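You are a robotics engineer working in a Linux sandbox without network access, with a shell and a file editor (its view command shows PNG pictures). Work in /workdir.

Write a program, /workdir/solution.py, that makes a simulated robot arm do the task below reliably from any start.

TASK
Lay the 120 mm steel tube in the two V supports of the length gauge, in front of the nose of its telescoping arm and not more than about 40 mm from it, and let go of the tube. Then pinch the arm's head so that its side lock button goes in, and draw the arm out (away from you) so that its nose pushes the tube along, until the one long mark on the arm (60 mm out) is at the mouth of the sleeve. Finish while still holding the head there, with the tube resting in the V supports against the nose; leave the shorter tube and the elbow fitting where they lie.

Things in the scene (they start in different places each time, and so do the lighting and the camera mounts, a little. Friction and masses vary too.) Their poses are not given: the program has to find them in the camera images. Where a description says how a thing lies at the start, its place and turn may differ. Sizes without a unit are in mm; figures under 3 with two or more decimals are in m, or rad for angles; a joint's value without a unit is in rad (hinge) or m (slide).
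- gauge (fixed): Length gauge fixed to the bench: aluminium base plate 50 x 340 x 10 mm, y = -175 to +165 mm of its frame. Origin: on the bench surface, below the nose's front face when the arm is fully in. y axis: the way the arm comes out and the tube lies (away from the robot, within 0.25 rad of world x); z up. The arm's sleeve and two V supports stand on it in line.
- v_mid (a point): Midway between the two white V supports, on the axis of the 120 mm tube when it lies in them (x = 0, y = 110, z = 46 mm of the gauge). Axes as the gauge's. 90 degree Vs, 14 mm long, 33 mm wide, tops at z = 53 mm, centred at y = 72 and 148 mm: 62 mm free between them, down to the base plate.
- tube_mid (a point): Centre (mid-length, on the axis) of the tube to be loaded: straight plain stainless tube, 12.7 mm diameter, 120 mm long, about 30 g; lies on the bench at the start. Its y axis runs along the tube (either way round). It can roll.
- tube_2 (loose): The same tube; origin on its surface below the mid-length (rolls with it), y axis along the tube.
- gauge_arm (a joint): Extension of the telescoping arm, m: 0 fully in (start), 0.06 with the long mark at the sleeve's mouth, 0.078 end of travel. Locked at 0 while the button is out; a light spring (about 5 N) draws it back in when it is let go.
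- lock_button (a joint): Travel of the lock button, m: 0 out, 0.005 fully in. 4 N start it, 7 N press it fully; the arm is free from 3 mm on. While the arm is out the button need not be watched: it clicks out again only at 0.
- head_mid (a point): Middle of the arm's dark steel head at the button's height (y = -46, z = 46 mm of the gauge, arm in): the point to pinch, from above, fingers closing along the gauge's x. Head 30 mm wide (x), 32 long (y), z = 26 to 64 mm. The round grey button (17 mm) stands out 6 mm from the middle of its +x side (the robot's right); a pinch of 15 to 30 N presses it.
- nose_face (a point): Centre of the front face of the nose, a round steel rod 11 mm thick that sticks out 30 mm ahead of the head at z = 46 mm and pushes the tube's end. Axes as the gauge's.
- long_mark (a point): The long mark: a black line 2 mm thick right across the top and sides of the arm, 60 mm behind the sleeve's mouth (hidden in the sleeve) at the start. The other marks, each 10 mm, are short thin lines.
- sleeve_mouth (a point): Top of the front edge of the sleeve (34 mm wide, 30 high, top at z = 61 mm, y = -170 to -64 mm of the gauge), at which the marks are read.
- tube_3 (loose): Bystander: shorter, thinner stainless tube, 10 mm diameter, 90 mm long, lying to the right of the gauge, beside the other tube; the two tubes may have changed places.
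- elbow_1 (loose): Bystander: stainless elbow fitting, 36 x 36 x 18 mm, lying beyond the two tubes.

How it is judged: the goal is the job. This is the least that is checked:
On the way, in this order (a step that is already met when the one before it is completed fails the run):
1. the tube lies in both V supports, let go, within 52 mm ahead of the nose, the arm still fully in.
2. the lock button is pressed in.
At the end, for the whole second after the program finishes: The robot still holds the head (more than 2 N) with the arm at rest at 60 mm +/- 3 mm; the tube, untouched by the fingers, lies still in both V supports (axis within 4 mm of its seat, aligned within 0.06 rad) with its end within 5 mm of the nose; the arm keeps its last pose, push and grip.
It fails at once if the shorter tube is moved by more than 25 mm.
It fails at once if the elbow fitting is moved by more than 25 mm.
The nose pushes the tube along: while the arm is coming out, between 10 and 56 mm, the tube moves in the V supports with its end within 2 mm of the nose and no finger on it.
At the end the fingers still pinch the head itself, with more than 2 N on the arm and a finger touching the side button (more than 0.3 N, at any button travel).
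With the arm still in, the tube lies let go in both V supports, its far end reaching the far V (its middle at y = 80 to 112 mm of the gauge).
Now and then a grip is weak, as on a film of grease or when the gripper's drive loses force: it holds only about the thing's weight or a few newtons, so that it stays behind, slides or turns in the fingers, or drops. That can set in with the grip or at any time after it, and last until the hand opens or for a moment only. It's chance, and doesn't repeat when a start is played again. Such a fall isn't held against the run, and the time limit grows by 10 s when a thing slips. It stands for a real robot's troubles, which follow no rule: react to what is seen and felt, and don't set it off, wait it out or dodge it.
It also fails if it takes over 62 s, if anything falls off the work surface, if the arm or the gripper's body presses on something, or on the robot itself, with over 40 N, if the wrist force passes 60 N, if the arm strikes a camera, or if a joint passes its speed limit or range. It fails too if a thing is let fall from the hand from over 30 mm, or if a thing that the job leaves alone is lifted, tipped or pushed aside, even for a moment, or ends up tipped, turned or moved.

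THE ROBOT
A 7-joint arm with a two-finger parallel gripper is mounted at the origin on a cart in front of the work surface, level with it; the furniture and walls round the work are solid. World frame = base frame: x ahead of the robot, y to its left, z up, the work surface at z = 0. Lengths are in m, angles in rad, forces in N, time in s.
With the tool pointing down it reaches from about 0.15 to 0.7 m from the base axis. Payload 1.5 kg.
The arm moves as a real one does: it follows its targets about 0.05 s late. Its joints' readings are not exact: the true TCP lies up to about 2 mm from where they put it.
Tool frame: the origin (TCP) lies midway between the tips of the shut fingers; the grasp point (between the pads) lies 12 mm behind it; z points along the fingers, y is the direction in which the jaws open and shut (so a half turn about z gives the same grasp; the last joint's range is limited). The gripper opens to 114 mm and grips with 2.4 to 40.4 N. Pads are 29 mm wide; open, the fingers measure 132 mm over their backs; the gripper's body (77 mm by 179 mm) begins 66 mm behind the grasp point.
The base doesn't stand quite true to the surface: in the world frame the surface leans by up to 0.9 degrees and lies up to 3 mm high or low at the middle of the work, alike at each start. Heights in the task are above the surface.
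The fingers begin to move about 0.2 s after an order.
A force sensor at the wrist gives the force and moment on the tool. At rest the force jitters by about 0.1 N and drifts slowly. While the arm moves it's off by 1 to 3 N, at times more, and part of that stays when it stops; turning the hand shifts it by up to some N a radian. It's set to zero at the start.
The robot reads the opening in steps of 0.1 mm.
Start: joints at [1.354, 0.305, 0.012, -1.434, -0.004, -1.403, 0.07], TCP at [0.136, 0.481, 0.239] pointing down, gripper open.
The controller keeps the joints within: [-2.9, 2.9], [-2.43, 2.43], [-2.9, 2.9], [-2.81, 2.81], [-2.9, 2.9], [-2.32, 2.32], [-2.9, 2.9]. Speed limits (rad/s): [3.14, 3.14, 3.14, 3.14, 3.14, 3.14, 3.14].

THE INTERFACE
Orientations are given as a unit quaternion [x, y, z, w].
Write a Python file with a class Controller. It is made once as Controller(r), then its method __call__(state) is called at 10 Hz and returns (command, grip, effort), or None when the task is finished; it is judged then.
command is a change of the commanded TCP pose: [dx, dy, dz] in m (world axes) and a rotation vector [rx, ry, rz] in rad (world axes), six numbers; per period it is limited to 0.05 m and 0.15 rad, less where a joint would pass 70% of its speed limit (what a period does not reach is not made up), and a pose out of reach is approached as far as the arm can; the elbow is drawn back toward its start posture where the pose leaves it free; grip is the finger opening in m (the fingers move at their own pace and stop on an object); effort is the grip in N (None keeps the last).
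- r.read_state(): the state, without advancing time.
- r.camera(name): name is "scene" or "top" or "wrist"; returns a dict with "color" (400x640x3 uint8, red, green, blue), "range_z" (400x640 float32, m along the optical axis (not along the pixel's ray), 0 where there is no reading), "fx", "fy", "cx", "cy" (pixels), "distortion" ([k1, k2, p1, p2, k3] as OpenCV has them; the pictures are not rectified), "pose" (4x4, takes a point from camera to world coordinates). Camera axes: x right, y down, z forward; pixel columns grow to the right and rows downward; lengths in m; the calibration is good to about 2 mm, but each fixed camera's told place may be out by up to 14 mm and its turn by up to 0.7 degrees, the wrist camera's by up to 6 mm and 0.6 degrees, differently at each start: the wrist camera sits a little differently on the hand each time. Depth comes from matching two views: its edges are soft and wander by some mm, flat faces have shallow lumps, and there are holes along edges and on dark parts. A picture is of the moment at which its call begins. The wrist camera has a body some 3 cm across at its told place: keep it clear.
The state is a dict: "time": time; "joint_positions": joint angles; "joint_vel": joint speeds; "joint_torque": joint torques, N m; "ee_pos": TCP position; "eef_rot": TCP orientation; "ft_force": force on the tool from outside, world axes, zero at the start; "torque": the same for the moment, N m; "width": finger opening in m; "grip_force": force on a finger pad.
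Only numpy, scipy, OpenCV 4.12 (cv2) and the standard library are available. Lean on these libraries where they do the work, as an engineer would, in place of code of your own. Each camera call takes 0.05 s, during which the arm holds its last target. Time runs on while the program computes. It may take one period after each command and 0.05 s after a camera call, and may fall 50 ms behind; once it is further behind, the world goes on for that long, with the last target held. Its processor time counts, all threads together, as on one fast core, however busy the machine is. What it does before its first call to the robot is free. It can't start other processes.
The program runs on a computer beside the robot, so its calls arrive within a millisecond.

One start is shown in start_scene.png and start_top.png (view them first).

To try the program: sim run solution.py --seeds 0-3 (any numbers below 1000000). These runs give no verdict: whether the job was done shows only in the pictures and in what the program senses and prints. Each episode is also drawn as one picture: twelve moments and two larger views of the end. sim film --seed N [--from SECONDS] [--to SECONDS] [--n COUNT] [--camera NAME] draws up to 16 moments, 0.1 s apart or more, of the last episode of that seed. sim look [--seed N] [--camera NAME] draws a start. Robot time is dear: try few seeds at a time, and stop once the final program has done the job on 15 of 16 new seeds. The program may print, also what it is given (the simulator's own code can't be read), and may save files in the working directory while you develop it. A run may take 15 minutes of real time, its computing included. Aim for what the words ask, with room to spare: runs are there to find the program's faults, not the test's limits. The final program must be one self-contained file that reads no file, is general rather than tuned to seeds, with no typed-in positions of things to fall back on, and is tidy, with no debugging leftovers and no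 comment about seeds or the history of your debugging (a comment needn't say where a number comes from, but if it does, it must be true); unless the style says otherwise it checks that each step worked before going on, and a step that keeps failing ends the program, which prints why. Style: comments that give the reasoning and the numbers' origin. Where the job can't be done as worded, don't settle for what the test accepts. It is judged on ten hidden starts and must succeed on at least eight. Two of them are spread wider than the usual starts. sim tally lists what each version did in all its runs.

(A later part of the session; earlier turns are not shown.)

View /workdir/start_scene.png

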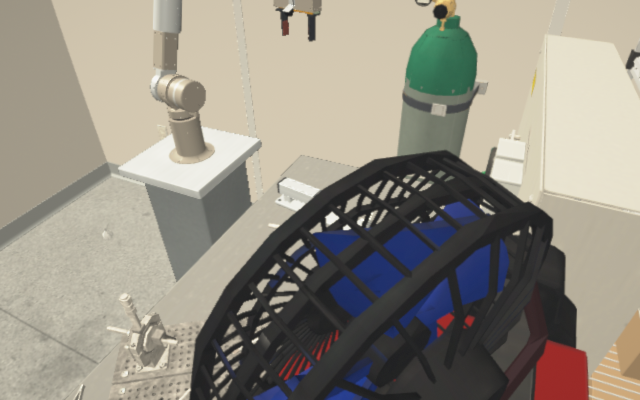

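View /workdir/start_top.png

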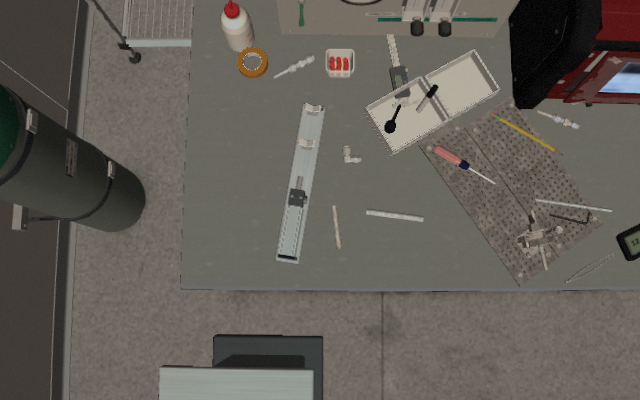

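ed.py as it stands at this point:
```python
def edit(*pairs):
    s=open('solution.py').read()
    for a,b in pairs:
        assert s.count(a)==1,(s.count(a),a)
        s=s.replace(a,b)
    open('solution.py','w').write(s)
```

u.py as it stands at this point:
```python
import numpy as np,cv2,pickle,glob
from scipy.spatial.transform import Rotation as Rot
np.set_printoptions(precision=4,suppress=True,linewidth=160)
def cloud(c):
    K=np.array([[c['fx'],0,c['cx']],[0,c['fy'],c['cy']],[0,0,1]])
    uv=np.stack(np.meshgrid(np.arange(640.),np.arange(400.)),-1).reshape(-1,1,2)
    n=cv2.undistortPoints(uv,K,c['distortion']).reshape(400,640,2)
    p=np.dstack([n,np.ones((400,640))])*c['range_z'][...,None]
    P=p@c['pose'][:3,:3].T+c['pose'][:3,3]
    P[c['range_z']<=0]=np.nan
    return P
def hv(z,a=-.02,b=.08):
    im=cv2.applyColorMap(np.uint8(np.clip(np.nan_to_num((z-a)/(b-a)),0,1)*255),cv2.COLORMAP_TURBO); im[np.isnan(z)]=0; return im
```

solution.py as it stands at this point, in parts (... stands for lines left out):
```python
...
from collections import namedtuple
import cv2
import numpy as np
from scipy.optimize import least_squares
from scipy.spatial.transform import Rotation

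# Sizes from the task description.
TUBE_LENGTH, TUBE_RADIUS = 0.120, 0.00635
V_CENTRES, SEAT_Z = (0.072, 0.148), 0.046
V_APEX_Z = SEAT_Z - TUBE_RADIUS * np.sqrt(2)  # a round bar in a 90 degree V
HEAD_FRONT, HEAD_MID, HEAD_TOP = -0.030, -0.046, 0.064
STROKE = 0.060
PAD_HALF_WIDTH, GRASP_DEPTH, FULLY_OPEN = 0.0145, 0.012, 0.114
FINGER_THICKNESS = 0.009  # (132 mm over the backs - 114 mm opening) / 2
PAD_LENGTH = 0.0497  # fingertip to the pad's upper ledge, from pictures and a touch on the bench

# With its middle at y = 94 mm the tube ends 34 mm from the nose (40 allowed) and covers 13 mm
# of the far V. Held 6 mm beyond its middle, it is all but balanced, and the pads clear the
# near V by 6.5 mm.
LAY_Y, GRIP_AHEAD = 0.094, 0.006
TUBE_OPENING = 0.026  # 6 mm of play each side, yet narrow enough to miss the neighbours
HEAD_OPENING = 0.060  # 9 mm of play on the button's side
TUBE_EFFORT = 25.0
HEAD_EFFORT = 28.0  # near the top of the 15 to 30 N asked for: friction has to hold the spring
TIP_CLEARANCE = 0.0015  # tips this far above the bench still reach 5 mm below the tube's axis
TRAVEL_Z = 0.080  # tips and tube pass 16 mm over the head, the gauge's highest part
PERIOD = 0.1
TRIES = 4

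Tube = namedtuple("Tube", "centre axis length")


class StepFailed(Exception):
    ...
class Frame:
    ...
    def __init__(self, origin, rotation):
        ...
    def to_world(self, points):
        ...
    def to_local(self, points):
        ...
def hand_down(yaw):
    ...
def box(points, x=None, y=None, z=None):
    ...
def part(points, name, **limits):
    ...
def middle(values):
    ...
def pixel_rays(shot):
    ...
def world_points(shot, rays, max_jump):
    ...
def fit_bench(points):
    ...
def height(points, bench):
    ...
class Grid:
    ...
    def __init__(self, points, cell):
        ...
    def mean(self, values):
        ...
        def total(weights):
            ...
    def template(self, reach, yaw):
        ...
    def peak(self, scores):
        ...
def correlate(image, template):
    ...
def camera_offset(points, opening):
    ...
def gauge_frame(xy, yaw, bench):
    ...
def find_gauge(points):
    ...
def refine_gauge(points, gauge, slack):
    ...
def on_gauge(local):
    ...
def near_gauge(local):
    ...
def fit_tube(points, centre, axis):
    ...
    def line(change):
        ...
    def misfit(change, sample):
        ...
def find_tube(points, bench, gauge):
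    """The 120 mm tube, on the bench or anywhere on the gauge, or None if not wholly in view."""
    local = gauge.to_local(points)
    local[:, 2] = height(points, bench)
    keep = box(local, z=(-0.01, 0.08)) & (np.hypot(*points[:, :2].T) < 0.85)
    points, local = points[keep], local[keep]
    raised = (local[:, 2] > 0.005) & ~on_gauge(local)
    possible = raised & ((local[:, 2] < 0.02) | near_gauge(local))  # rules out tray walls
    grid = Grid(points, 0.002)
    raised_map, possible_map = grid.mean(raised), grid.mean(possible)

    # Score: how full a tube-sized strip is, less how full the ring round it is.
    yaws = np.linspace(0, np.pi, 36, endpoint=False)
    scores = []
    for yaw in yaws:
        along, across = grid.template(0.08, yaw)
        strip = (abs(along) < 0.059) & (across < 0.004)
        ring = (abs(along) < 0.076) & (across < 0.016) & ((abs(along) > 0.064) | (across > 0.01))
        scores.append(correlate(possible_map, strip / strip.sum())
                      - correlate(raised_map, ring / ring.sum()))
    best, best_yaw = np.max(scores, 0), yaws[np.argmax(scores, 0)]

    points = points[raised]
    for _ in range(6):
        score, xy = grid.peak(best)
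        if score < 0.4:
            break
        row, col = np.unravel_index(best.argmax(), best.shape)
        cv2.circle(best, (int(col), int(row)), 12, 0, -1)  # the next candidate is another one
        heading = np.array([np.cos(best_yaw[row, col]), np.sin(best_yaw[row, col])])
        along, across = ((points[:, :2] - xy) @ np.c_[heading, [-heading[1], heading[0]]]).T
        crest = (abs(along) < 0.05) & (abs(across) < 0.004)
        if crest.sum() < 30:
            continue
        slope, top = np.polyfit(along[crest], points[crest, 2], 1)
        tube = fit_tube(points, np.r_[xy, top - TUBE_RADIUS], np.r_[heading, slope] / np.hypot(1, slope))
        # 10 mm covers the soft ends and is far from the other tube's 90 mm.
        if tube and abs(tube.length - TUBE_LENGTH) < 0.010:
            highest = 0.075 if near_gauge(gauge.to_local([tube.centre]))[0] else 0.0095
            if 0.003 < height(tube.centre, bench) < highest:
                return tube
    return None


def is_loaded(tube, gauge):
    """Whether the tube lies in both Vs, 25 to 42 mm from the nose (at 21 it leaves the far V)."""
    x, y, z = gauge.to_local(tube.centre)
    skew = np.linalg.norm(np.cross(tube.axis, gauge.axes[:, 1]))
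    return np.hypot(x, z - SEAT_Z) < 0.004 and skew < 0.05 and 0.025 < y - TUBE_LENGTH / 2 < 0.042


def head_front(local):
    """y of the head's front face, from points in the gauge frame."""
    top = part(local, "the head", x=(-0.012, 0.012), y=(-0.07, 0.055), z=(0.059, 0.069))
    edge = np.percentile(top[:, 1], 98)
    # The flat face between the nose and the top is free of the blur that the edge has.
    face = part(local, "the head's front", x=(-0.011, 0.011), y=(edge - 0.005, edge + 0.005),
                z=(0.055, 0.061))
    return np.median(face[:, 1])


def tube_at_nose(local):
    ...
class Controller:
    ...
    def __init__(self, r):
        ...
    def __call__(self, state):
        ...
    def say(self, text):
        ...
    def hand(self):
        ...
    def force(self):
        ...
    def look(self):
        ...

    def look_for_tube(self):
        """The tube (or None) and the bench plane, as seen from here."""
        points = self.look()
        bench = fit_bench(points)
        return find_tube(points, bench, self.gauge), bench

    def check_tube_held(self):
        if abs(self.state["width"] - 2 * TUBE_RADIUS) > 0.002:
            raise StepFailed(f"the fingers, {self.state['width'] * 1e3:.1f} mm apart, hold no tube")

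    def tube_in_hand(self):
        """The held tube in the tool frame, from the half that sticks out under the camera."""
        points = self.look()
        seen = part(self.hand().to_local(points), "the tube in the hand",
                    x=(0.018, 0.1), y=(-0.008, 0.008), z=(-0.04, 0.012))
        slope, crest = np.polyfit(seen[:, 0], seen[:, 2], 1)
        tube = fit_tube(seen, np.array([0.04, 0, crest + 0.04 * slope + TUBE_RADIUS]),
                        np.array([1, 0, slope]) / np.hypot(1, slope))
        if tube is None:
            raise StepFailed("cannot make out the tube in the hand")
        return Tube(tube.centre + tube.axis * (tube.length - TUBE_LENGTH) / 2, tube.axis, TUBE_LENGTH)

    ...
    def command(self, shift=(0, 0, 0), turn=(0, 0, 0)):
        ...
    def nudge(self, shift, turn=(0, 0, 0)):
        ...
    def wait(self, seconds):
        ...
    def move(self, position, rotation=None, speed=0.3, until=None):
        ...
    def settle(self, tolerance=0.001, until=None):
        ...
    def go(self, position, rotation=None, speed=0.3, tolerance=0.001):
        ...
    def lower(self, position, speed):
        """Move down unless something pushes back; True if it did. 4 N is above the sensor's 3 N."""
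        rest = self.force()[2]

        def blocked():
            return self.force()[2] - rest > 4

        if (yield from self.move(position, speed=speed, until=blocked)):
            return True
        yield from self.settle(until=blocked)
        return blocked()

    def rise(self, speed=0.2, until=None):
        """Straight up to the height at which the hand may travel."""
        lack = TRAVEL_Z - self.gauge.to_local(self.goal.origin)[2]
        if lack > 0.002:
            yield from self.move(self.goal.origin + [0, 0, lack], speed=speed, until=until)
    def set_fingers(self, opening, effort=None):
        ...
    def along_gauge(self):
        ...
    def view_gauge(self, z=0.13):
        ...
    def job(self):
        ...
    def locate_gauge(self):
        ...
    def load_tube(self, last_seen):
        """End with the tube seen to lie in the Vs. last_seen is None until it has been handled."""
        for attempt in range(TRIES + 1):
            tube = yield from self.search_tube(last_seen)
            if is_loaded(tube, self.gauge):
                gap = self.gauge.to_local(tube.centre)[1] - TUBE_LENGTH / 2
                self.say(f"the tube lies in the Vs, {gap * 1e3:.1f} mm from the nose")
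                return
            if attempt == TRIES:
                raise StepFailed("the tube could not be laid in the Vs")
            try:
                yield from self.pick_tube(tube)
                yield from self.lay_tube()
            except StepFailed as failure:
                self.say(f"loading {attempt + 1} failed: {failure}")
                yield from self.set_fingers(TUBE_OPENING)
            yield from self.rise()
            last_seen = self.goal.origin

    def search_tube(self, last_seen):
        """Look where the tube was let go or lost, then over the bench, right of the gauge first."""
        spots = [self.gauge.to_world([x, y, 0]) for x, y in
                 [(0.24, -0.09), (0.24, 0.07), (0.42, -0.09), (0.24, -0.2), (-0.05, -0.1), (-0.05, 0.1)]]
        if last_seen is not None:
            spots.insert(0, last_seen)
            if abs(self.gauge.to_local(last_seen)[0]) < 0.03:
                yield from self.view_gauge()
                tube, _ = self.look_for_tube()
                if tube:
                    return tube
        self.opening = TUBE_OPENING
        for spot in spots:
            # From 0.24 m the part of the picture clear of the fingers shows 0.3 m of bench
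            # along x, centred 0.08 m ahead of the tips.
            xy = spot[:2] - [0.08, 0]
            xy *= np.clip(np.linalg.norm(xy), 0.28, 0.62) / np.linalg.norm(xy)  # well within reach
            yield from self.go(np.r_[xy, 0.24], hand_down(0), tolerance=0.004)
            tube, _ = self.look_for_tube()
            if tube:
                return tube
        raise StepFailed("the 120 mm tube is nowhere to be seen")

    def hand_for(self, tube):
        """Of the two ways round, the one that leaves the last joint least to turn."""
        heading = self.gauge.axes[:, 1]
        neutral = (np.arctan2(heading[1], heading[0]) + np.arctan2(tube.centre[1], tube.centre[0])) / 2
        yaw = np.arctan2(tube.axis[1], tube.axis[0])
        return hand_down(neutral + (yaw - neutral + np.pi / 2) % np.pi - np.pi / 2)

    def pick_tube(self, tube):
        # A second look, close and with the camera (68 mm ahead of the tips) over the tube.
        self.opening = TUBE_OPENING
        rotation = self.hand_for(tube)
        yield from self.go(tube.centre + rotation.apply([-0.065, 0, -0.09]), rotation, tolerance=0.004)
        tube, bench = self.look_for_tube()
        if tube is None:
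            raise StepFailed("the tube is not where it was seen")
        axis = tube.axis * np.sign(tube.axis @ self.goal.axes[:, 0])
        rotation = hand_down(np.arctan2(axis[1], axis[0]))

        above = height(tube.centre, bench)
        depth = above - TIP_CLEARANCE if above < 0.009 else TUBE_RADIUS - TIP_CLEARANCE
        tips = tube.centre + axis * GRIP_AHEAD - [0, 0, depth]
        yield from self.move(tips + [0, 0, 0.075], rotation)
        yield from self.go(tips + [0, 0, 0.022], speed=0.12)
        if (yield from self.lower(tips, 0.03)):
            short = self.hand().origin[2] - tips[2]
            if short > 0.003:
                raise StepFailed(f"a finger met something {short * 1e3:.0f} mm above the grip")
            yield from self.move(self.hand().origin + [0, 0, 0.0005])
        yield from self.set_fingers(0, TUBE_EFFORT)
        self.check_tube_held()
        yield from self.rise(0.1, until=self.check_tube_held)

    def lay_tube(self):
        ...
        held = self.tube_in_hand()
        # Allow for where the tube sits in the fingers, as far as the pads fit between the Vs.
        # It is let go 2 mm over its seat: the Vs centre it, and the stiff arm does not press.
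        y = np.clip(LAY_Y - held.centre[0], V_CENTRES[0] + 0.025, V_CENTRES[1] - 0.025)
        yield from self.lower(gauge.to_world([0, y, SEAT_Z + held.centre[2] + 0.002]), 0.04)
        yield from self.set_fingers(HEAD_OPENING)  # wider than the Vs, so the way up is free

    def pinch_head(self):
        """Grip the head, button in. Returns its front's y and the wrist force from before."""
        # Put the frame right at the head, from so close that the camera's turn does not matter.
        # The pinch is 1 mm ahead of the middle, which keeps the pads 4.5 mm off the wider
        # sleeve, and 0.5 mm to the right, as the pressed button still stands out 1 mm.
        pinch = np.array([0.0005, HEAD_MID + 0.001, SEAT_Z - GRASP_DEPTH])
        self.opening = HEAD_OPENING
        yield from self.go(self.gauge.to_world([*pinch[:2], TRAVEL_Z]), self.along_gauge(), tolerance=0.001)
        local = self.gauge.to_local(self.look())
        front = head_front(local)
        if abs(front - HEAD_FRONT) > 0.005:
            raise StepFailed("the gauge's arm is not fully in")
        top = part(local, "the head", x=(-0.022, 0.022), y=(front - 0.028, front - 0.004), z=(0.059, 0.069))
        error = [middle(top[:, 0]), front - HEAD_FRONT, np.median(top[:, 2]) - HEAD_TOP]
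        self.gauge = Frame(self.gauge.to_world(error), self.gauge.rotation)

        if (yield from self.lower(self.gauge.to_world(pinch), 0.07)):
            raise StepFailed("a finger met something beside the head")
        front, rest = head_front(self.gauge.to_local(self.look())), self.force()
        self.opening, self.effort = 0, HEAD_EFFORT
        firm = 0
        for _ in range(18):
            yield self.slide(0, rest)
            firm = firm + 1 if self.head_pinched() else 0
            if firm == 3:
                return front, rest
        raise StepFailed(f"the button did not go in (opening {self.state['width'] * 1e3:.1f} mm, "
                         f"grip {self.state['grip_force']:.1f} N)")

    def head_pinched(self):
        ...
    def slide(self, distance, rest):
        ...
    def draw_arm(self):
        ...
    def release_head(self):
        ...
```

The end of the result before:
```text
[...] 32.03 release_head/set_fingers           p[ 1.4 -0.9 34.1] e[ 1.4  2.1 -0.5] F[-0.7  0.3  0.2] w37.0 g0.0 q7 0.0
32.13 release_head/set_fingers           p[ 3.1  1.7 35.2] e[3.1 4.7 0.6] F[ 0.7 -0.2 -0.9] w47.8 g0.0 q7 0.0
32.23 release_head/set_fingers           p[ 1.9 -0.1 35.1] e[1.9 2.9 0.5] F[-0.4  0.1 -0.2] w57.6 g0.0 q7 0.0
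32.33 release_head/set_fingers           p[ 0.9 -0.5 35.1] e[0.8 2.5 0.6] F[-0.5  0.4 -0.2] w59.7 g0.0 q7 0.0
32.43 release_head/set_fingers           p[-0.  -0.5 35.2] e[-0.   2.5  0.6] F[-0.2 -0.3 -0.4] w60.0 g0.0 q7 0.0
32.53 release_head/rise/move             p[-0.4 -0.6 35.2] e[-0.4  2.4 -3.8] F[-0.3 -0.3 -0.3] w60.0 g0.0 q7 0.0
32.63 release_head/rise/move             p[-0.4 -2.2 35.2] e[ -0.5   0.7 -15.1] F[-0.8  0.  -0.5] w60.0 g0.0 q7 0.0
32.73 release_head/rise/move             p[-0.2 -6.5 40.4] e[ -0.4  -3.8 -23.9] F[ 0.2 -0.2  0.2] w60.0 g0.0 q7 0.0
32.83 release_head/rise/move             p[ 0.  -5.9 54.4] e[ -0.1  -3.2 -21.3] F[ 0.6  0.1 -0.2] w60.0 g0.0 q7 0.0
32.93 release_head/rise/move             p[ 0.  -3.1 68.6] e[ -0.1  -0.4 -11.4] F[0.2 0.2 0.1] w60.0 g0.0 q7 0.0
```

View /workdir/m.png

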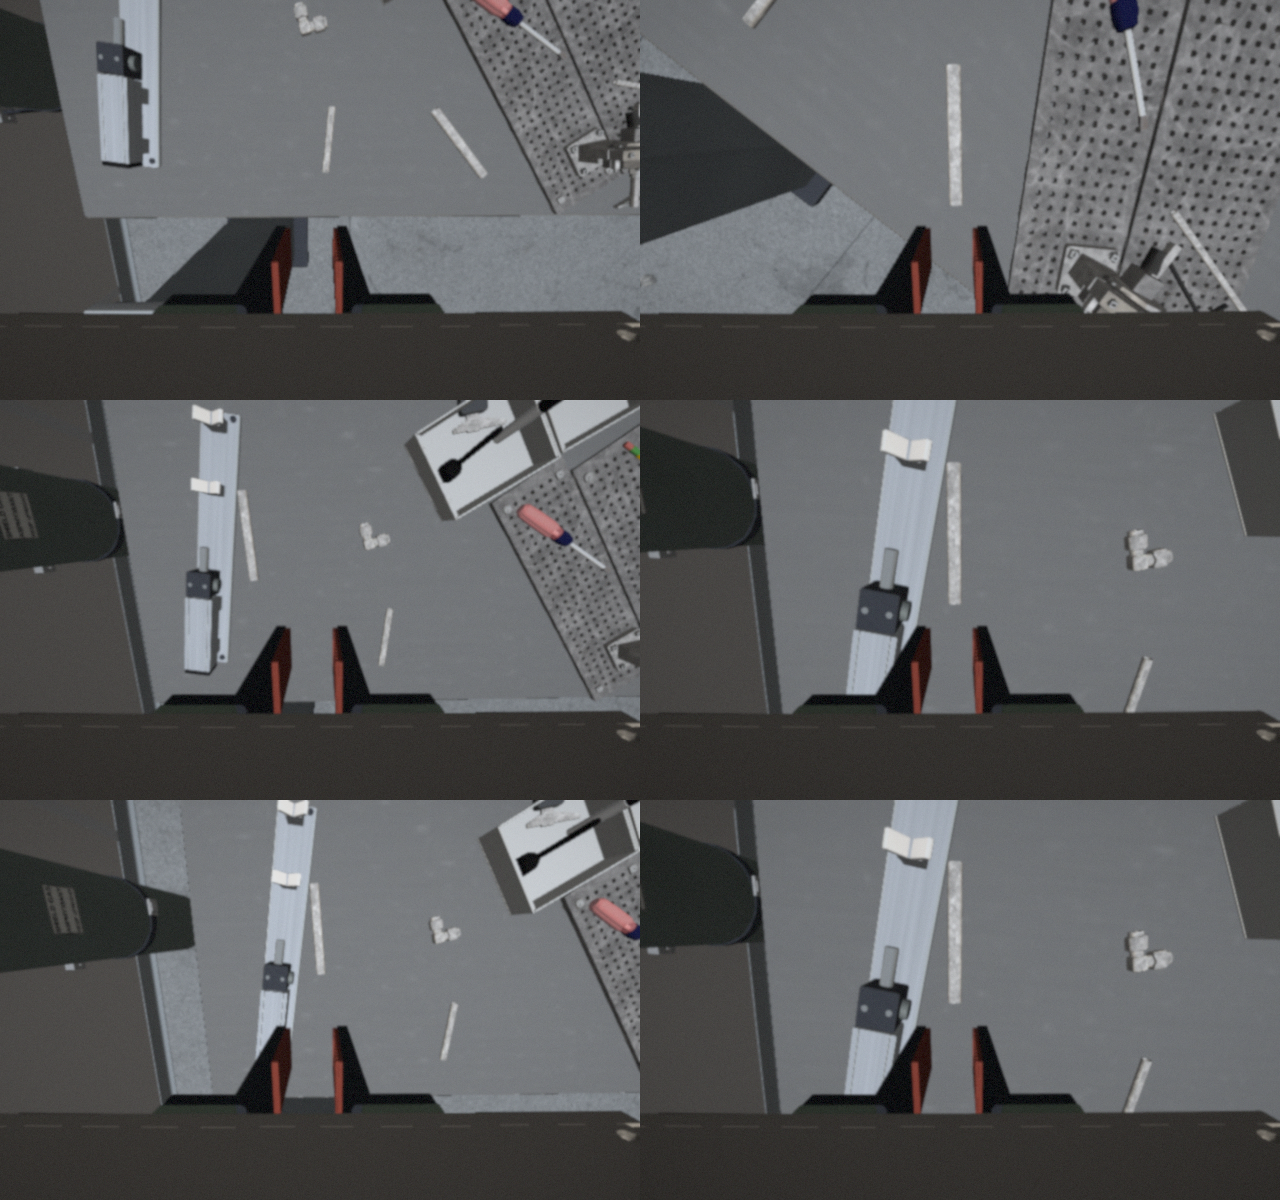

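```bash
cd /workdir; python3 - <<'E'
from ed import edit
s=open('solution.py').read()
old=s[s.index("    def pick_tube("):s.index("    def pinch_head(")]
new='''    def inspect_tube(self, tube):
        """Look again from close, the camera (68 mm ahead of the tips) right over the tube.

        Returns the tube, its axis towards the hand's camera side, and its height over the bench.
        """
        self.opening = TUBE_OPENING
        for _ in range(TRIES):
            before, rotation = tube, self.hand_for(tube)
            yield from self.go(tube.centre + rotation.apply([-0.065, 0, -0.09]), rotation, tolerance=0.004)
            tube, bench = self.look_for_tube()
            if tube is None:
                raise StepFailed("the tube is not where it was seen")
            if np.linalg.norm(np.cross(tube.centre - before.centre, tube.axis)) < 0.005:
                axis = tube.axis * np.sign(tube.axis @ self.goal.axes[:, 0])
                return tube._replace(axis=axis), height(tube.centre, bench)
        raise StepFailed("the tube keeps rolling")

    def reach_down(self, tips, axis, speed):
        """Bring the open fingers down astride the tube; returns how far short they were stopped."""
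        clear = max(TRAVEL_Z - self.gauge.to_local(tips)[2], 0.04)
        yield from self.move(tips + [0, 0, clear], hand_down(np.arctan2(axis[1], axis[0])))
        if near_gauge(self.gauge.to_local([tips]))[0]:  # tall parts may be in the way
            yield from self.settle()
            blocked = yield from self.lower(tips + [0, 0, 0.022], 0.05)
        else:
            yield from self.go(tips + [0, 0, 0.022], speed=0.12)
            blocked = False
        blocked = blocked or (yield from self.lower(tips, speed))
        return self.hand().origin[2] - tips[2] if blocked else 0

    def rake_tube(self, tube):
        """Draw a tube that has rolled up to the base plate 30 mm away from it.

        The inner finger comes down on the 10 mm plate, where it still catches the tube's top;
        the outer one keeps the tube from rolling off.
        """
        self.say("the tube lies too close to the base plate: raking it clear")
        places = tube.centre + np.outer(np.linspace(-0.04, 0.04, 17), tube.axis)
        x, y, _ = self.gauge.to_local(places).T
        room = abs(x) - gauge_half_width(y) - FINGER_THICKNESS - 0.0025
        gaps = np.clip(room, 0.002, TUBE_RADIUS + 0.003)  # from the tube's axis to the inner pad
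        # Where there is room enough, near the middle, so that the tube does not just swing round.
        best = np.argmax(gaps - 0.02 * np.linalg.norm(places - tube.centre, axis=1))
        outward = self.gauge.axes[:, 0] * np.sign(x[best])
        tips = places[best] + outward * (TUBE_OPENING / 2 - gaps[best]) - [0, 0, GRIP_DEPTH]
        if (yield from self.reach_down(tips, tube.axis, 0.015)) > 2 * TUBE_RADIUS:
            raise StepFailed("the gauge keeps the fingers from the tube")
        rest = self.force()
        yield from self.move(self.goal.origin + 0.03 * outward, speed=0.025,
                             until=lambda: np.linalg.norm(self.force() - rest) > 20)
        yield from self.wait(0.3)

    def pick_tube(self, tube, above_bench):
        grip = tube.centre + tube.axis * GRIP_AHEAD
        if is_seated(tube, self.gauge):
            y = self.gauge.to_local(grip)[1]
            grip += self.gauge.axes[:, 1] * (np.clip(y, *BETWEEN_VS) - y)
        # On the bench go by its plane, which is measured better than the tube's axis.
        depth = above_bench - TUBE_RADIUS + GRIP_DEPTH if above_bench < ON_BENCH else GRIP_DEPTH
        short = yield from self.reach_down(grip - [0, 0, depth], tube.axis, 0.03)
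        if short > 0.003:
            raise StepFailed(f"a finger met something {short * 1e3:.0f} mm above the grip")
        yield from self.set_fingers(0, TUBE_EFFORT)
        self.check_tube_held()
        yield from self.rise(0.1, until=self.check_tube_held)

    def lay_tube(self):
        yield from self.move(self.gauge.to_world([0, LAY_Y + GRIP_AHEAD, TRAVEL_Z]), self.along_gauge(),
                             speed=0.2, until=self.check_tube_held)
        yield from self.settle()
        # Allow for how the tube sits in the fingers: it may have slid or turned. The hand tips
        # to level it, and shifts as far as the pads fit between the Vs.
        held = self.tube_in_hand()
        pitch = np.clip(np.arctan2(held.axis[2], held.axis[0]), -0.45, 0.45)
        level = Rotation.from_euler("y", pitch if abs(pitch) > 0.04 else 0)
        ahead, _, below = level.apply(held.centre)
        # It is let go 2 mm over its seat: the Vs centre it, and the arm does not press on them.
        release = self.gauge.to_world([0, np.clip(LAY_Y - ahead, *BETWEEN_VS), SEAT_Z + below + 0.002])
        if level.magnitude() > 0:
            yield from self.go(release + [0, 0, 0.035], self.along_gauge() * level)
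        yield from self.lower(release, 0.04)
        yield from self.set_fingers(HEAD_OPENING)  # wider than the Vs, so the way up is free

'''
edit((old,new),
("TIP_CLEARANCE = 0.0015  # tips this far above the bench still reach 5 mm below the tube's axis\n","GRIP_DEPTH = TUBE_RADIUS - 0.0015  # tips below the tube's axis: 1.5 mm short of the bench\nON_BENCH = TUBE_RADIUS + 0.003  # a tube whose middle is higher rests on something else\n"),
("LAY_Y, GRIP_AHEAD = 0.094, 0.006\n","LAY_Y, GRIP_AHEAD = 0.094, 0.006\nBETWEEN_VS = (0.098, 0.122)  # y of the hand at which the pads clear both Vs by 4.5 mm\n"),
("PAD_HALF_WIDTH, GRASP_DEPTH, FULLY","PAD_HALF_WIDTH, GRASP_BEHIND_TIPS, FULLY"),("SEAT_Z - GRASP_DEPTH","SEAT_Z - GRASP_BEHIND_TIPS"),
("else 0.0095","else ON_BENCH"),("TRIES = 4","TRIES = 5"),
(s[s.index("def is_loaded"):s.index("def head_front")],'''def is_seated(tube, gauge):
    """Whether the tube lies in both Vs (by the task: axis within 4 mm and 0.06 rad)."""
    x, _, z = gauge.to_local(tube.centre)
    skew = np.linalg.norm(np.cross(tube.axis, gauge.axes[:, 1]))
    return np.hypot(x, z - SEAT_Z) < 0.004 and skew < 0.05


def is_against_plate(tube, gauge):
    """Whether a finger put down beside this tube would come within 2 mm of the base plate."""
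    across = np.cross(tube.axis, [0, 0, 1]) * (TUBE_OPENING / 2 + FINGER_THICKNESS)
    corners = [tube.centre + tube.axis * (GRIP_AHEAD + end * PAD_HALF_WIDTH) + side * across
               for end in (-1, 1) for side in (-1, 1)]
    return box(gauge.to_local(corners), x=(-0.027, 0.027), y=(-0.177, 0.167)).any()


def gauge_half_width(y):
    """How far the gauge's tall parts reach out to the side of a pad that is centred at y."""
    reach = PAD_HALF_WIDTH + 0.003
    # Sleeve with head, button, nose and the Vs: from y, to y, half width.
    parts = [(-0.170, -0.030, 0.017), (-0.055, -0.037, 0.021), (-0.030, 0, 0.0055),
             (0.065, 0.079, 0.0165), (0.141, 0.155, 0.0165)]
    return np.max([half * ((y > start - reach) & (y < end + reach)) for start, end, half in parts], 0)


'''),
(s[s.index("            if is_loaded(tube"):s.index("                yield from self.set_fingers(TUBE_OPENING)\n            yield from self.rise()")],
'''            gap = self.gauge.to_local(tube.centre)[1] - TUBE_LENGTH / 2
            if is_seated(tube, self.gauge) and 0.025 < gap < 0.041:  # at 21 mm it leaves the far V
                self.say(f"the tube lies in the Vs, {gap * 1e3:.1f} mm from the nose")
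                return
            if attempt == TRIES:
                raise StepFailed("the tube could not be laid in the Vs")
            try:
                tube, above_bench = yield from self.inspect_tube(tube)
                if above_bench < ON_BENCH and is_against_plate(tube, self.gauge):
                    yield from self.rake_tube(tube)
                else:
                    yield from self.pick_tube(tube, above_bench)
                    yield from self.lay_tube()
            except StepFailed as failure:
                self.say(f"loading {attempt + 1} failed: {failure}")
                if self.holds_tube():  # set it down on whatever is below, rather than drop it
                    x, y, _ = self.gauge.to_local(self.goal.origin)
                    yield from self.lower(self.gauge.to_world([x, y, 0.004]), 0.03)
'''),
('''    def check_tube_held(self):
        if abs(self.state["width"] - 2 * TUBE_RADIUS) > 0.002:
''','''    def holds_tube(self):
        return abs(self.state["width"] - 2 * TUBE_RADIUS) < 0.002

    def check_tube_held(self):
        if not self.holds_tube():
'''),
('''        if (yield from self.move(position, speed=speed, until=blocked)):
            return True
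        yield from self.settle(until=blocked)
        return blocked()
''','''        if not (yield from self.move(position, speed=speed, until=blocked)):
            yield from self.settle(until=blocked)
        if not blocked():
            return False
        # The goal has run ahead of the hand; take that back, or the hand goes on pressing.
        yield self.nudge([0, 0, max(self.hand().origin[2] - self.goal.origin[2], 0) + 0.0005])
        yield from self.wait(0.2)
        return True
'''),
)
E
(cat solution.py wrap.txt; sed 's/p\[1\]>-.015/p[1]>.008/' f1.txt; echo "DROPX=.26;WEAK=0") > dev1.py; sim run dev1.py --seeds 7;  sed 's/DROPX=.26;WEAK=0/DROPX=-1;WEAK=1/' dev1.py > dev2.py; sim run dev2.py --seeds 9; sed 's/DROPX=.26;WEAK=0/DROPX=.13;WEAK=0/' dev1.py > dev3.py; sim run dev3.py --seeds 10-11
```

```text
seed 7: ran (48.25 s, 1.95 s of it while the program computed)
  peaks (forces smoothed over 0.04 s; joint_speed as a share of its limit): {'wrist_N': 7.32, 'joint_speed': 0.45}
  printed:
    inject drop 13.275 [231.4   3.8  83.7]
     13.6 s  loading 1 failed: the fingers, 15.4 mm apart, hold no tube
     17.3 s  the tube lies too close to the base plate: raking it clear
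     37.7 s  the tube lies in the Vs, 34.1 mm from the nose
     45.9 s  done: the arm is held 59.8 mm out, the tube against its nose
    id 73259 shift [0.9 0.9 2. ] gauge [562.2  -7.1   0.4] ext against V 59.17
seed 7 drawn, picture: /workdir/pics/film_14_7.png
1 run
seed 9: ran (44.06 s, 1.46 s of it while the program computed)
  peaks (forces smoothed over 0.04 s; joint_speed as a share of its limit): {'wrist_N': 8.14, 'joint_speed': 0.51}
  printed:
     17.1 s  the tube lies in the Vs, 35.1 mm from the nose
    inject weak 22.6417
     22.8 s  draw 1 failed: the grip on the head gave way at 53 mm (slip 4.4 mm, grip 2.5 N)
     34.9 s  the tube lies in the Vs, 34.8 mm from the nose
     41.7 s  done: the arm is held 59.7 mm out, the tube against its nose
    id 72975 shift [ 0.8 -3.2  1.8] gauge [585.6  52.1   1.4] ext against V 59.34
seed 9 drawn, picture: /workdir/pics/film_15_9.png
1 run
seed 10: ran (54.93 s, 3.23 s of it while the program computed)
  peaks (forces smoothed over 0.04 s; joint_speed as a share of its limit): {'wrist_N': 9.29, 'joint_speed': 0.47}
  printed:
    inject drop 12.7667 [126.3   4.2  81.4]
     13.1 s  loading 1 failed: the fingers, 15.4 mm apart, hold no tube
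     19.3 s  loading 2 failed: a finger met something 16 mm above the grip
     25.8 s  loading 3 failed: a finger met something 16 mm above the grip
     32.3 s  loading 4 failed: a finger met something 15 mm above the grip
     45.9 s  the tube lies in the Vs, 34.2 mm from the nose
     52.5 s  done: the arm is held 59.7 mm out, the tube against its nose
    id 84259 shift [ 4.3  3.  -2.9] gauge [548.4 -18.7   0.4] ext against V 59.24
seed 11: ran (60.04 s, 3.44 s of it while the program computed)
  peaks (forces smoothed over 0.04 s; joint_speed as a share of its limit): {'wrist_N': 10.73, 'joint_speed': 0.39}
  printed:
    inject drop 12.6 [126.4 -16.3  84. ]
     12.9 s  loading 1 failed: the fingers, 15.4 mm apart, hold no tube
     16.4 s  the tube lies too close to the base plate: raking it clear
     28.9 s  loading 3 failed: a finger met something 11 mm above the grip
     36.5 s  loading 4 failed: a finger met something 11 mm above the grip
     50.6 s  the tube lies in the Vs, 34.2 mm from the nose
     57.6 s  done: the arm is held 59.7 mm out, the tube against its nose
    id 95608 shift [ 5.7 -2.5 -2. ] gauge [ 526.7 -124.6   -0.6] ext against V 59.61
seed 10 drawn, picture: /workdir/pics/film_17_10.png
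seed 11 drawn, picture: /workdir/pics/film_17_11.png
2 run
```

```bash
cd /workdir; cat > v.py <<'E'
from u import *
from solution import *
import sys
rows=[]
for k in sys.argv[1:]:
    sh,shift,o,ax=pickle.load(open(f'd/{k}.pkl','rb'));g=Frame(o,Rot.from_matrix(ax));rays=pixel_rays(sh[0][1]);I=[]
    for n,c,s in sh[6:16]:
        p=world_points(c,rays,.014)+Rot.from_quat(s['eef_rot']).apply(shift);b=fit_bench(p);T=find_tube(p,b,g)
        print(k,s['time'],T and (g.to_local(T.centre),T.axis@g.axes,round(T.length,4),round(height(T.centre,b),4)))
        I.append(c['color'][:320,160:480,::-1])
    I+=[I[0]*0]*(10-len(I));rows+=[np.hstack(I[:5]),np.hstack(I[5:])]
cv2.imwrite('m.png',np.vstack(rows))
E
python3 v.py 84259 95608
```

View /workdir/m.png

```text
84259 14.9667 (array([0.1495, 0.0996, 0.0066]), array([-0.2158,  0.9764, -0.0046]), np.float64(0.1204), np.float64(0.0062))
84259 16.5417 (array([0.1495, 0.1002, 0.0073]), array([-0.2136,  0.9769, -0.002 ]), np.float64(0.119), np.float64(0.0061))
84259 21.5833 (array([0.1486, 0.0996, 0.0072]), array([-0.2175,  0.976 , -0.0044]), np.float64(0.1189), np.float64(0.0062))
84259 23.2583 (array([0.1493, 0.1005, 0.0073]), array([-0.215 ,  0.9766, -0.0027]), np.float64(0.119), np.float64(0.0061))
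84259 28.0917 (array([0.1487, 0.0993, 0.0072]), array([-0.222 ,  0.975 , -0.0017]), np.float64(0.1173), np.float64(0.0061))
84259 29.7667 (array([0.1494, 0.1001, 0.0073]), array([-0.2176,  0.976 , -0.0002]), np.float64(0.1188), np.float64(0.0061))
84259 34.625 (array([0.1488, 0.0995, 0.0073]), array([-0.2223,  0.975 , -0.0002]), np.float64(0.1166), np.float64(0.0062))
84259 36.2833 (array([0.1493, 0.1004, 0.0072]), array([-0.2145,  0.9767, -0.0025]), np.float64(0.1185), np.float64(0.0061))
84259 42.05 None
84259 45.9 (array([-0.0007,  0.0932,  0.0463]), array([-0.0025, -1.    , -0.0015]), np.float64(0.1171), np.float64(0.0461))
95608 14.8 (array([0.0381, 0.0456, 0.0058]), array([ 0.087 , -0.9962, -0.0013]), np.float64(0.119), np.float64(0.0062))
95608 16.4333 (array([0.0407, 0.0464, 0.0062]), array([ 0.092 , -0.9958,  0.0017]), np.float64(0.119), np.float64(0.0065))
95608 23.7667 (array([0.0849, 0.0492, 0.0057]), array([ 0.1033, -0.9947,  0.0026]), np.float64(0.1189), np.float64(0.0063))
95608 25.3833 (array([0.0835, 0.0498, 0.0057]), array([ 0.0986, -0.9951,  0.004 ]), np.float64(0.1182), np.float64(0.0063))
95608 31.2333 (array([0.0849, 0.0492, 0.0054]), array([ 0.0966, -0.9953,  0.0051]), np.float64(0.1191), np.float64(0.0061))
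95608 32.8833 (array([0.0834, 0.0501, 0.0058]), array([ 0.0993, -0.9951,  0.0002]), np.float64(0.1188), np.float64(0.0064))
95608 38.7667 (array([0.0851, 0.0488, 0.0054]), array([ 0.0947, -0.9955,  0.0003]), np.float64(0.119), np.float64(0.006))
95608 40.4167 (array([0.0835, 0.0498, 0.0056]), array([ 0.098 , -0.9952,  0.0007]), np.float64(0.1186), np.float64(0.0063))
95608 46.7917 None
95608 50.6417 (array([-0.    ,  0.0936,  0.0463]), array([-0.0014, -1.    ,  0.001 ]), np.float64(0.1168), np.float64(0.046))
```

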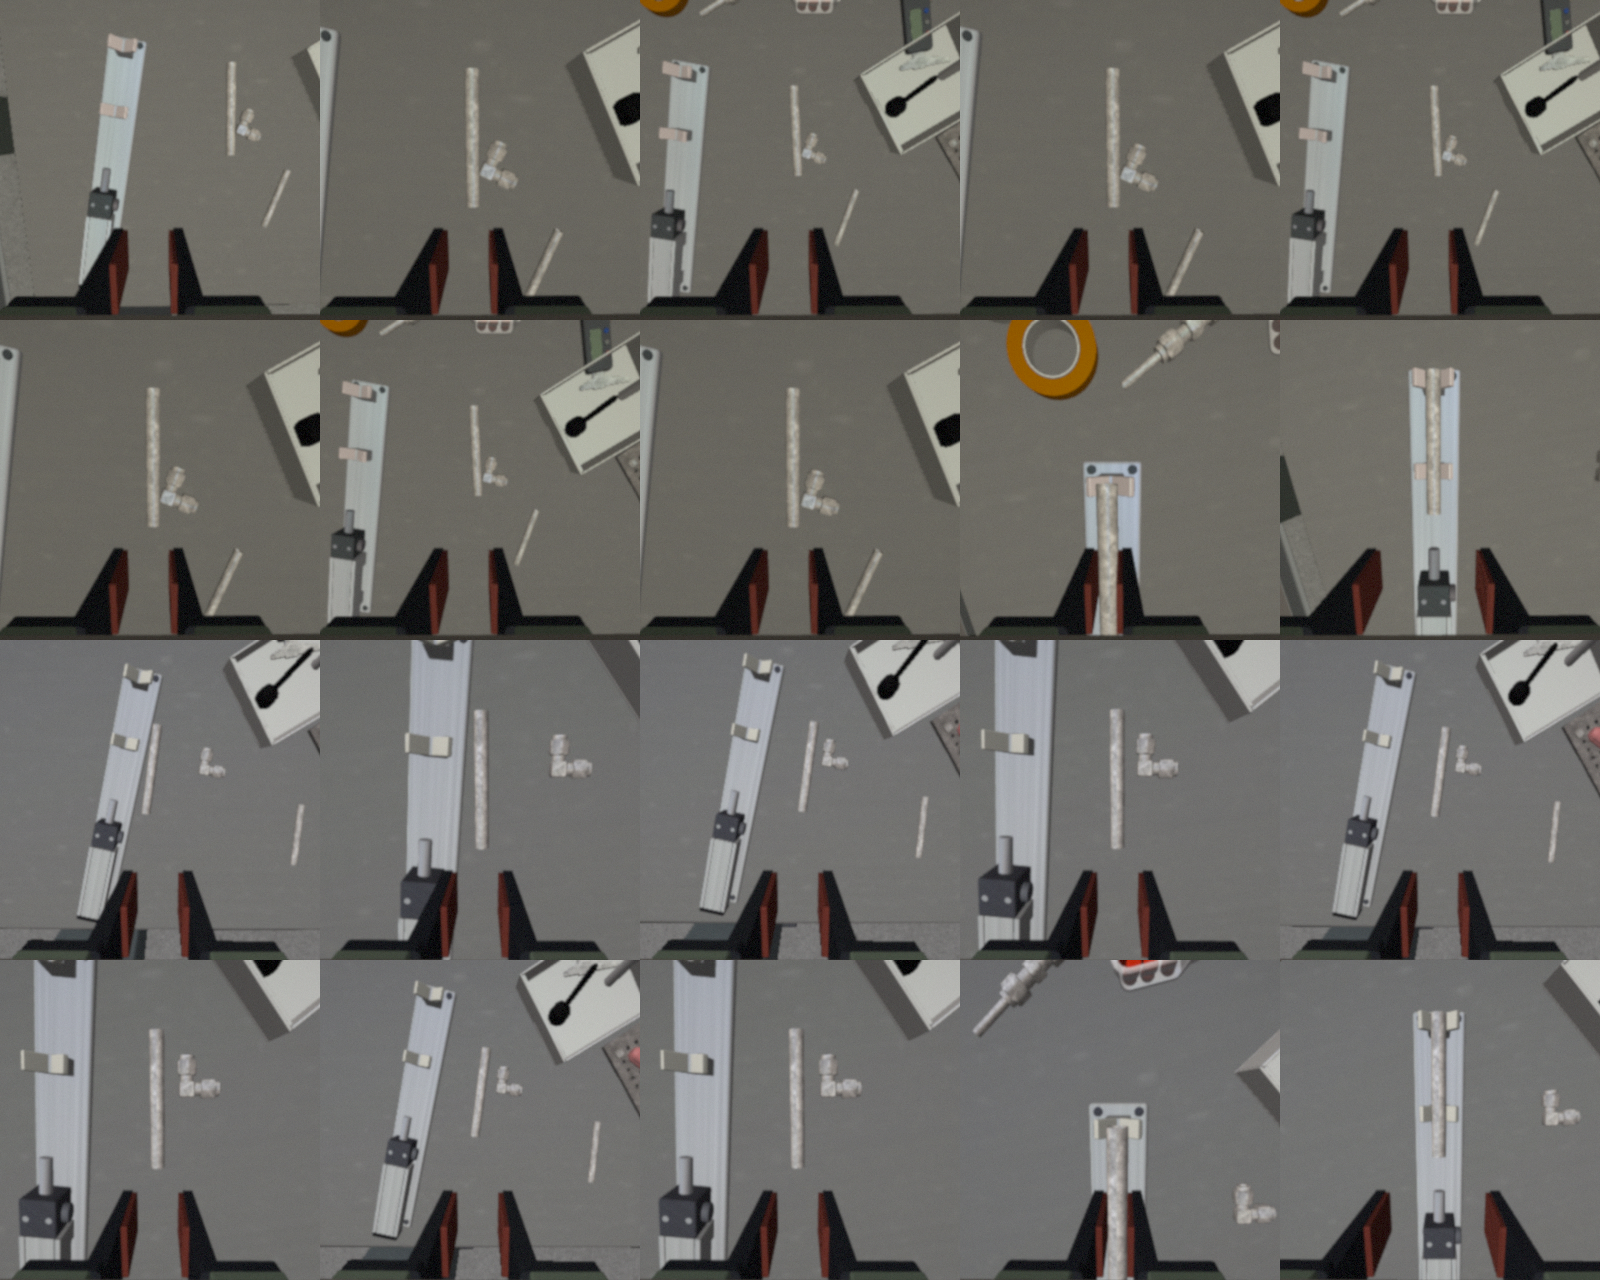

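```bash
cd /workdir; python3 - <<'E'
from ed import edit
s=open('solution.py').read()
def cut(a,b): return s[s.index(a):s.index(b)]
edit(
(cut("def is_against_plate","def gauge_half_width"),'''def surroundings(tube, points, bench):
    """What stands high enough to meet fingers that grip the tube.

    Returned about the tube's middle: x along it, y to its left, z up from its axis.
    """
    left = np.cross([0, 0, 1], tube.axis)
    left /= np.linalg.norm(left)
    local = (points[height(points, bench) > 0.004] - tube.centre) @ np.c_[tube.axis, left, np.cross(tube.axis, left)]
    # The tube's own points, with 3 mm for their soft edges
    own = (abs(local[:, 0]) < TUBE_LENGTH / 2 + 0.003) & (np.hypot(*local[:, 1:].T) < TUBE_RADIUS + 0.003)
    return local[~own & box(local, x=(-0.15, 0.15), y=(-0.08, 0.08), z=(-GRIP_DEPTH - 0.001, 0.065))]


def is_free(around, x, y):
    return box(around, x=sorted(x), y=sorted(y)).sum() < 6  # a few stray pixels are noise


def free_grip(around):
    """The place along the tube, nearest to the wanted one, where both fingers fit; or None."""
    side = TUBE_OPENING / 2 + FINGER_THICKNESS + 0.003
    for place in sorted(np.arange(-0.05, 0.051, 0.002), key=lambda x: abs(x - GRIP_AHEAD)):
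        if not is_free(around, (place - PAD_REACH, place + PAD_REACH), (-side, side)):
            continue
        # A tube that will first be shifted lengthwise needs room beyond its end as well.
        shift = place - GRIP_AHEAD
        end = np.copysign(TUBE_LENGTH / 2, shift)
        if can_lay(place) or is_free(around, (end, 1.1 * end + shift), (-0.01, 0.01)):
            return place
    return None


def can_lay(place):
    """Held here, the pads fit between the Vs and the camera sees 25 mm or more of the tube."""
    return -0.001 < place < 0.017


'''),
("    reach = PAD_HALF_WIDTH + 0.003\n",""),
("    return np.max([half * ((y > start - reach) & (y < end + reach)) for start, end, half in parts], 0)","    return np.max([half * ((y > start - PAD_REACH) & (y < end + PAD_REACH))\n                   for start, end, half in parts], 0)"),
("TUBE_OPENING = 0.026","PAD_REACH = PAD_HALF_WIDTH + 0.005  # the hand strays up to about 5 mm when it starts to move\nTUBE_OPENING = 0.026"),
('''        """The tube (or None) and the bench plane, as seen from here."""
        points = self.look()
        bench = fit_bench(points)
        return find_tube(points, bench, self.gauge), bench
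''','''        points = self.look()
        return find_tube(points, fit_bench(points), self.gauge)
'''),
("                tube, _ = self.look_for_tube()","                tube = self.look_for_tube()"),
("            tube, _ = self.look_for_tube()","            tube = self.look_for_tube()"),
("        Returns the tube, its axis towards the hand's camera side, and its height over the bench.","        Returns the tube, its axis towards the hand's camera side, and its surroundings."),
("            tube, bench = self.look_for_tube()\n","            points = self.look()\n            bench = fit_bench(points)\n            tube = find_tube(points, bench, self.gauge)\n"),
('''                return tube._replace(axis=axis), height(tube.centre, bench)
''','''                # On the bench go by its plane, which is measured better than the tube's axis.
                above = height(tube.centre, bench)
                centre = tube.centre + [0, 0, TUBE_RADIUS - above if above < ON_BENCH else 0]
                tube = Tube(centre, axis, tube.length)
                return tube, surroundings(tube, points, bench)
'''),
(cut("                tube, above_bench = yield","            except StepFailed as failure:\n                self.say(f\"loading"),
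'''                yield from self.handle_tube(tube)
'''),
("    def search_tube(",'''    def handle_tube(self, tube):
        """Lay the tube in the Vs or, if it is hemmed in (as after a fall), work it free."""
        tube, around = yield from self.inspect_tube(tube)
        place = free_grip(around)
        if place is None:
            yield from self.rake_tube(tube, around)
        elif not can_lay(place):
            yield from self.shift_tube(tube, place)
        else:
            yield from self.grip_tube(tube, place)
            yield from self.lay_tube()

    def search_tube('''),
(cut("    def rake_tube(","        yield from self.move(self.gauge.to_world([0, LAY_Y + GRIP_AHEAD"),'''    def rake_tube(self, tube, around):
        """Draw a tube that has rolled up to the base plate far enough away to get a finger in.

        The inner finger comes down on the 10 mm plate, where it still catches the tube's top;
        the outer one keeps the tube from rolling off.
        """
        places = np.linspace(-0.04, 0.04, 17)
        x, y, _ = self.gauge.to_local(tube.centre + np.outer(places, tube.axis)).T
        outward = self.gauge.axes[:, 0] * np.sign(x.mean())
        side = np.sign(np.cross(tube.axis, outward)[2])
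        room = abs(x) - gauge_half_width(y) - FINGER_THICKNESS - 0.0025
        usable = (room > 0) & (abs(x) < 0.055) & np.array(
            [is_free(around, (place - PAD_REACH, place + PAD_REACH), (0, 0.06 * side)) for place in places])
        if not usable.any():
            raise StepFailed("there is no room for the fingers beside the tube")
        self.say("the tube lies against the base plate: raking it clear")
        gaps = np.clip(room, 0.002, TUBE_RADIUS + 0.003)  # from the tube's axis to the inner pad
        # Most room first; then near the middle, so that the tube does not just swing round.
        best = np.argmax(np.where(usable, gaps - 0.02 * abs(places), -1))
        tips = tube.centre + tube.axis * places[best] + outward * (TUBE_OPENING / 2 - gaps[best])
        if (yield from self.reach_down(tips - [0, 0, GRIP_DEPTH], tube.axis, 0.015)) > 2 * TUBE_RADIUS:
            raise StepFailed("the gauge keeps the fingers from the tube")
        rest = self.force()
        yield from self.move(self.goal.origin + 0.024 * outward, speed=0.02,
                             until=lambda: np.linalg.norm(self.force() - rest) > 20)
        yield from self.wait(0.5)

    def shift_tube(self, tube, place):
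        """Move the tube lengthwise until the wanted grip lies where the fingers have room."""
        self.say("the tube's middle is hemmed in: shifting it lengthwise")
        yield from self.grip_tube(tube, place)
        start, lift = self.goal.origin, np.array([0, 0, 0.006])
        end = start + tube.axis * [1, 1, 0] * (place - GRIP_AHEAD)
        yield from self.move(start + lift, speed=0.015)
        yield from self.go(end + lift, speed=0.05)
        yield from self.lower(end, 0.015)
        yield from self.set_fingers(TUBE_OPENING)

    def grip_tube(self, tube, place):
        tips = tube.centre + tube.axis * place - [0, 0, GRIP_DEPTH]
        short = yield from self.reach_down(tips, tube.axis, 0.03)
        if short > 0.003:
            raise StepFailed(f"a finger met something {short * 1e3:.0f} mm above the grip")
        yield from self.set_fingers(0, TUBE_EFFORT)
        self.check_tube_held()

    def lay_tube(self):
        yield from self.rise(0.1, until=self.check_tube_held)
'''),
)
v=open('v.py').read()
v=v.replace("sh[6:16]","sh[4:14]").replace("round(height(T.centre,b),4))","round(height(T.centre,b),4),free_grip(surroundings(T,p,b)))")
open('v.py','w').write(v)
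E
python3 v.py 84259 95608 73259 72975 87549 | grep -v "None$" | sed 's/np.float64//g;s/array//g'
```

```text
84259 5.6 (([ 0.2516, -0.1039,  0.0068]), ([-0.6981, -0.716 ,  0.0018]), (0.1188), (0.0064), (0.006000000000000047))
84259 7.4667 (([ 0.2529, -0.102 ,  0.0069]), ([-0.6978, -0.7163, -0.0015]), (0.1187), (0.0064), (0.006000000000000047))
84259 14.9667 (([0.1495, 0.0996, 0.0066]), ([-0.2158,  0.9764, -0.0046]), (0.1204), (0.0062), (0.02000000000000006))
84259 16.5417 (([0.1495, 0.1002, 0.0073]), ([-0.2136,  0.9769, -0.002 ]), (0.119), (0.0061), (0.02200000000000006))
84259 21.5833 (([0.1486, 0.0996, 0.0072]), ([-0.2175,  0.976 , -0.0044]), (0.1189), (0.0062), (0.016000000000000056))
84259 23.2583 (([0.1493, 0.1005, 0.0073]), ([-0.215 ,  0.9766, -0.0027]), (0.119), (0.0061), (0.018000000000000058))
84259 28.0917 (([0.1487, 0.0993, 0.0072]), ([-0.222 ,  0.975 , -0.0017]), (0.1173), (0.0061), (0.014000000000000054))
84259 29.7667 (([0.1494, 0.1001, 0.0073]), ([-0.2176,  0.976 , -0.0002]), (0.1188), (0.0061), (0.016000000000000056))
84259 34.625 (([0.1488, 0.0995, 0.0073]), ([-0.2223,  0.975 , -0.0002]), (0.1166), (0.0062), (0.012000000000000052))
84259 36.2833 (([0.1493, 0.1004, 0.0072]), ([-0.2145,  0.9767, -0.0025]), (0.1185), (0.0061), (0.012000000000000052))
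95608 5.8083 (([ 0.146 , -0.0412,  0.0037]), ([-0.4952,  0.8688, -0.0013]), (0.1176), (0.0063), (0.006000000000000047))
95608 7.575 (([ 0.1452, -0.0411,  0.0049]), ([-0.5007,  0.8656,  0.0047]), (0.1188), (0.0065), (0.006000000000000047))
95608 14.8 (([0.0381, 0.0456, 0.0058]), ([ 0.087 , -0.9962, -0.0013]), (0.119), (0.0062), None)
95608 16.4333 (([0.0407, 0.0464, 0.0062]), ([ 0.092 , -0.9958,  0.0017]), (0.119), (0.0065), None)
95608 23.7667 (([0.0849, 0.0492, 0.0057]), ([ 0.1033, -0.9947,  0.0026]), (0.1189), (0.0063), (0.012000000000000052))
95608 25.3833 (([0.0835, 0.0498, 0.0057]), ([ 0.0986, -0.9951,  0.004 ]), (0.1182), (0.0063), (0.014000000000000054))
95608 31.2333 (([0.0849, 0.0492, 0.0054]), ([ 0.0966, -0.9953,  0.0051]), (0.1191), (0.0061), (0.014000000000000054))
95608 32.8833 (([0.0834, 0.0501, 0.0058]), ([ 0.0993, -0.9951,  0.0002]), (0.1188), (0.0064), (0.016000000000000056))
95608 38.7667 (([0.0851, 0.0488, 0.0054]), ([ 0.0947, -0.9955,  0.0003]), (0.119), (0.006), (0.014000000000000054))
95608 40.4167 (([0.0835, 0.0498, 0.0056]), ([ 0.098 , -0.9952,  0.0007]), (0.1186), (0.0063), (0.016000000000000056))
73259 5.6167 (([ 0.4411, -0.0867,  0.0047]), ([-0.7498,  0.6616, -0.0022]), (0.1169), (0.0061), (0.006000000000000047))
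73259 7.675 (([ 0.4413, -0.0852,  0.0048]), ([-0.7577,  0.6526, -0.0009]), (0.1189), (0.0064), (0.006000000000000047))
73259 15.575 (([0.0443, 0.0157, 0.0068]), ([-0.2019,  0.9794, -0.0012]), (0.1175), (0.0064), (-0.041999999999999996))
73259 17.3167 (([0.0437, 0.0173, 0.0065]), ([-0.2045,  0.9789, -0.0018]), (0.1181), (0.0063), (-0.044))
73259 24.6333 (([0.069 , 0.0156, 0.0066]), ([-0.1989,  0.98  , -0.0037]), (0.1188), (0.0062), (0.006000000000000047))
73259 26.15 (([0.0686, 0.0181, 0.0064]), ([-0.1991,  0.98  , -0.0015]), (0.1189), (0.0063), (0.006000000000000047))
73259 37.7333 (([0.0004, 0.0928, 0.0468]), ([ 0.0015, -1.    ,  0.0011]), (0.1169), (0.0457), (-0.003999999999999962))
72975 5.625 (([ 0.1496, -0.0534,  0.0063]), ([-0.268 ,  0.9634, -0.0069]), (0.1185), (0.0062), (0.006000000000000047))
72975 7.3583 (([ 0.1497, -0.0545,  0.0064]), ([-0.2611,  0.9653,  0.0016]), (0.1194), (0.0064), (0.006000000000000047))
72975 17.0833 (([-0.0002,  0.0949,  0.0459]), ([ 0.0048,  1.    , -0.001 ]), (0.1167), (0.0459), (0.006000000000000047))
87549 4.8167 (([ 0.292 , -0.1278,  0.0062]), ([-0.6217,  0.7832,  0.0046]), (0.117), (0.0064), (0.006000000000000047))
87549 6.4417 (([ 0.2933, -0.1268,  0.0067]), ([-0.6222,  0.7829, -0.0006]), (0.1188), (0.0063), (0.006000000000000047))
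87549 17.225 (([-0.0001,  0.0959,  0.0464]), ([-0.0014,  1.    , -0.0019]), (0.1175), (0.0459), (0.006000000000000047))
```

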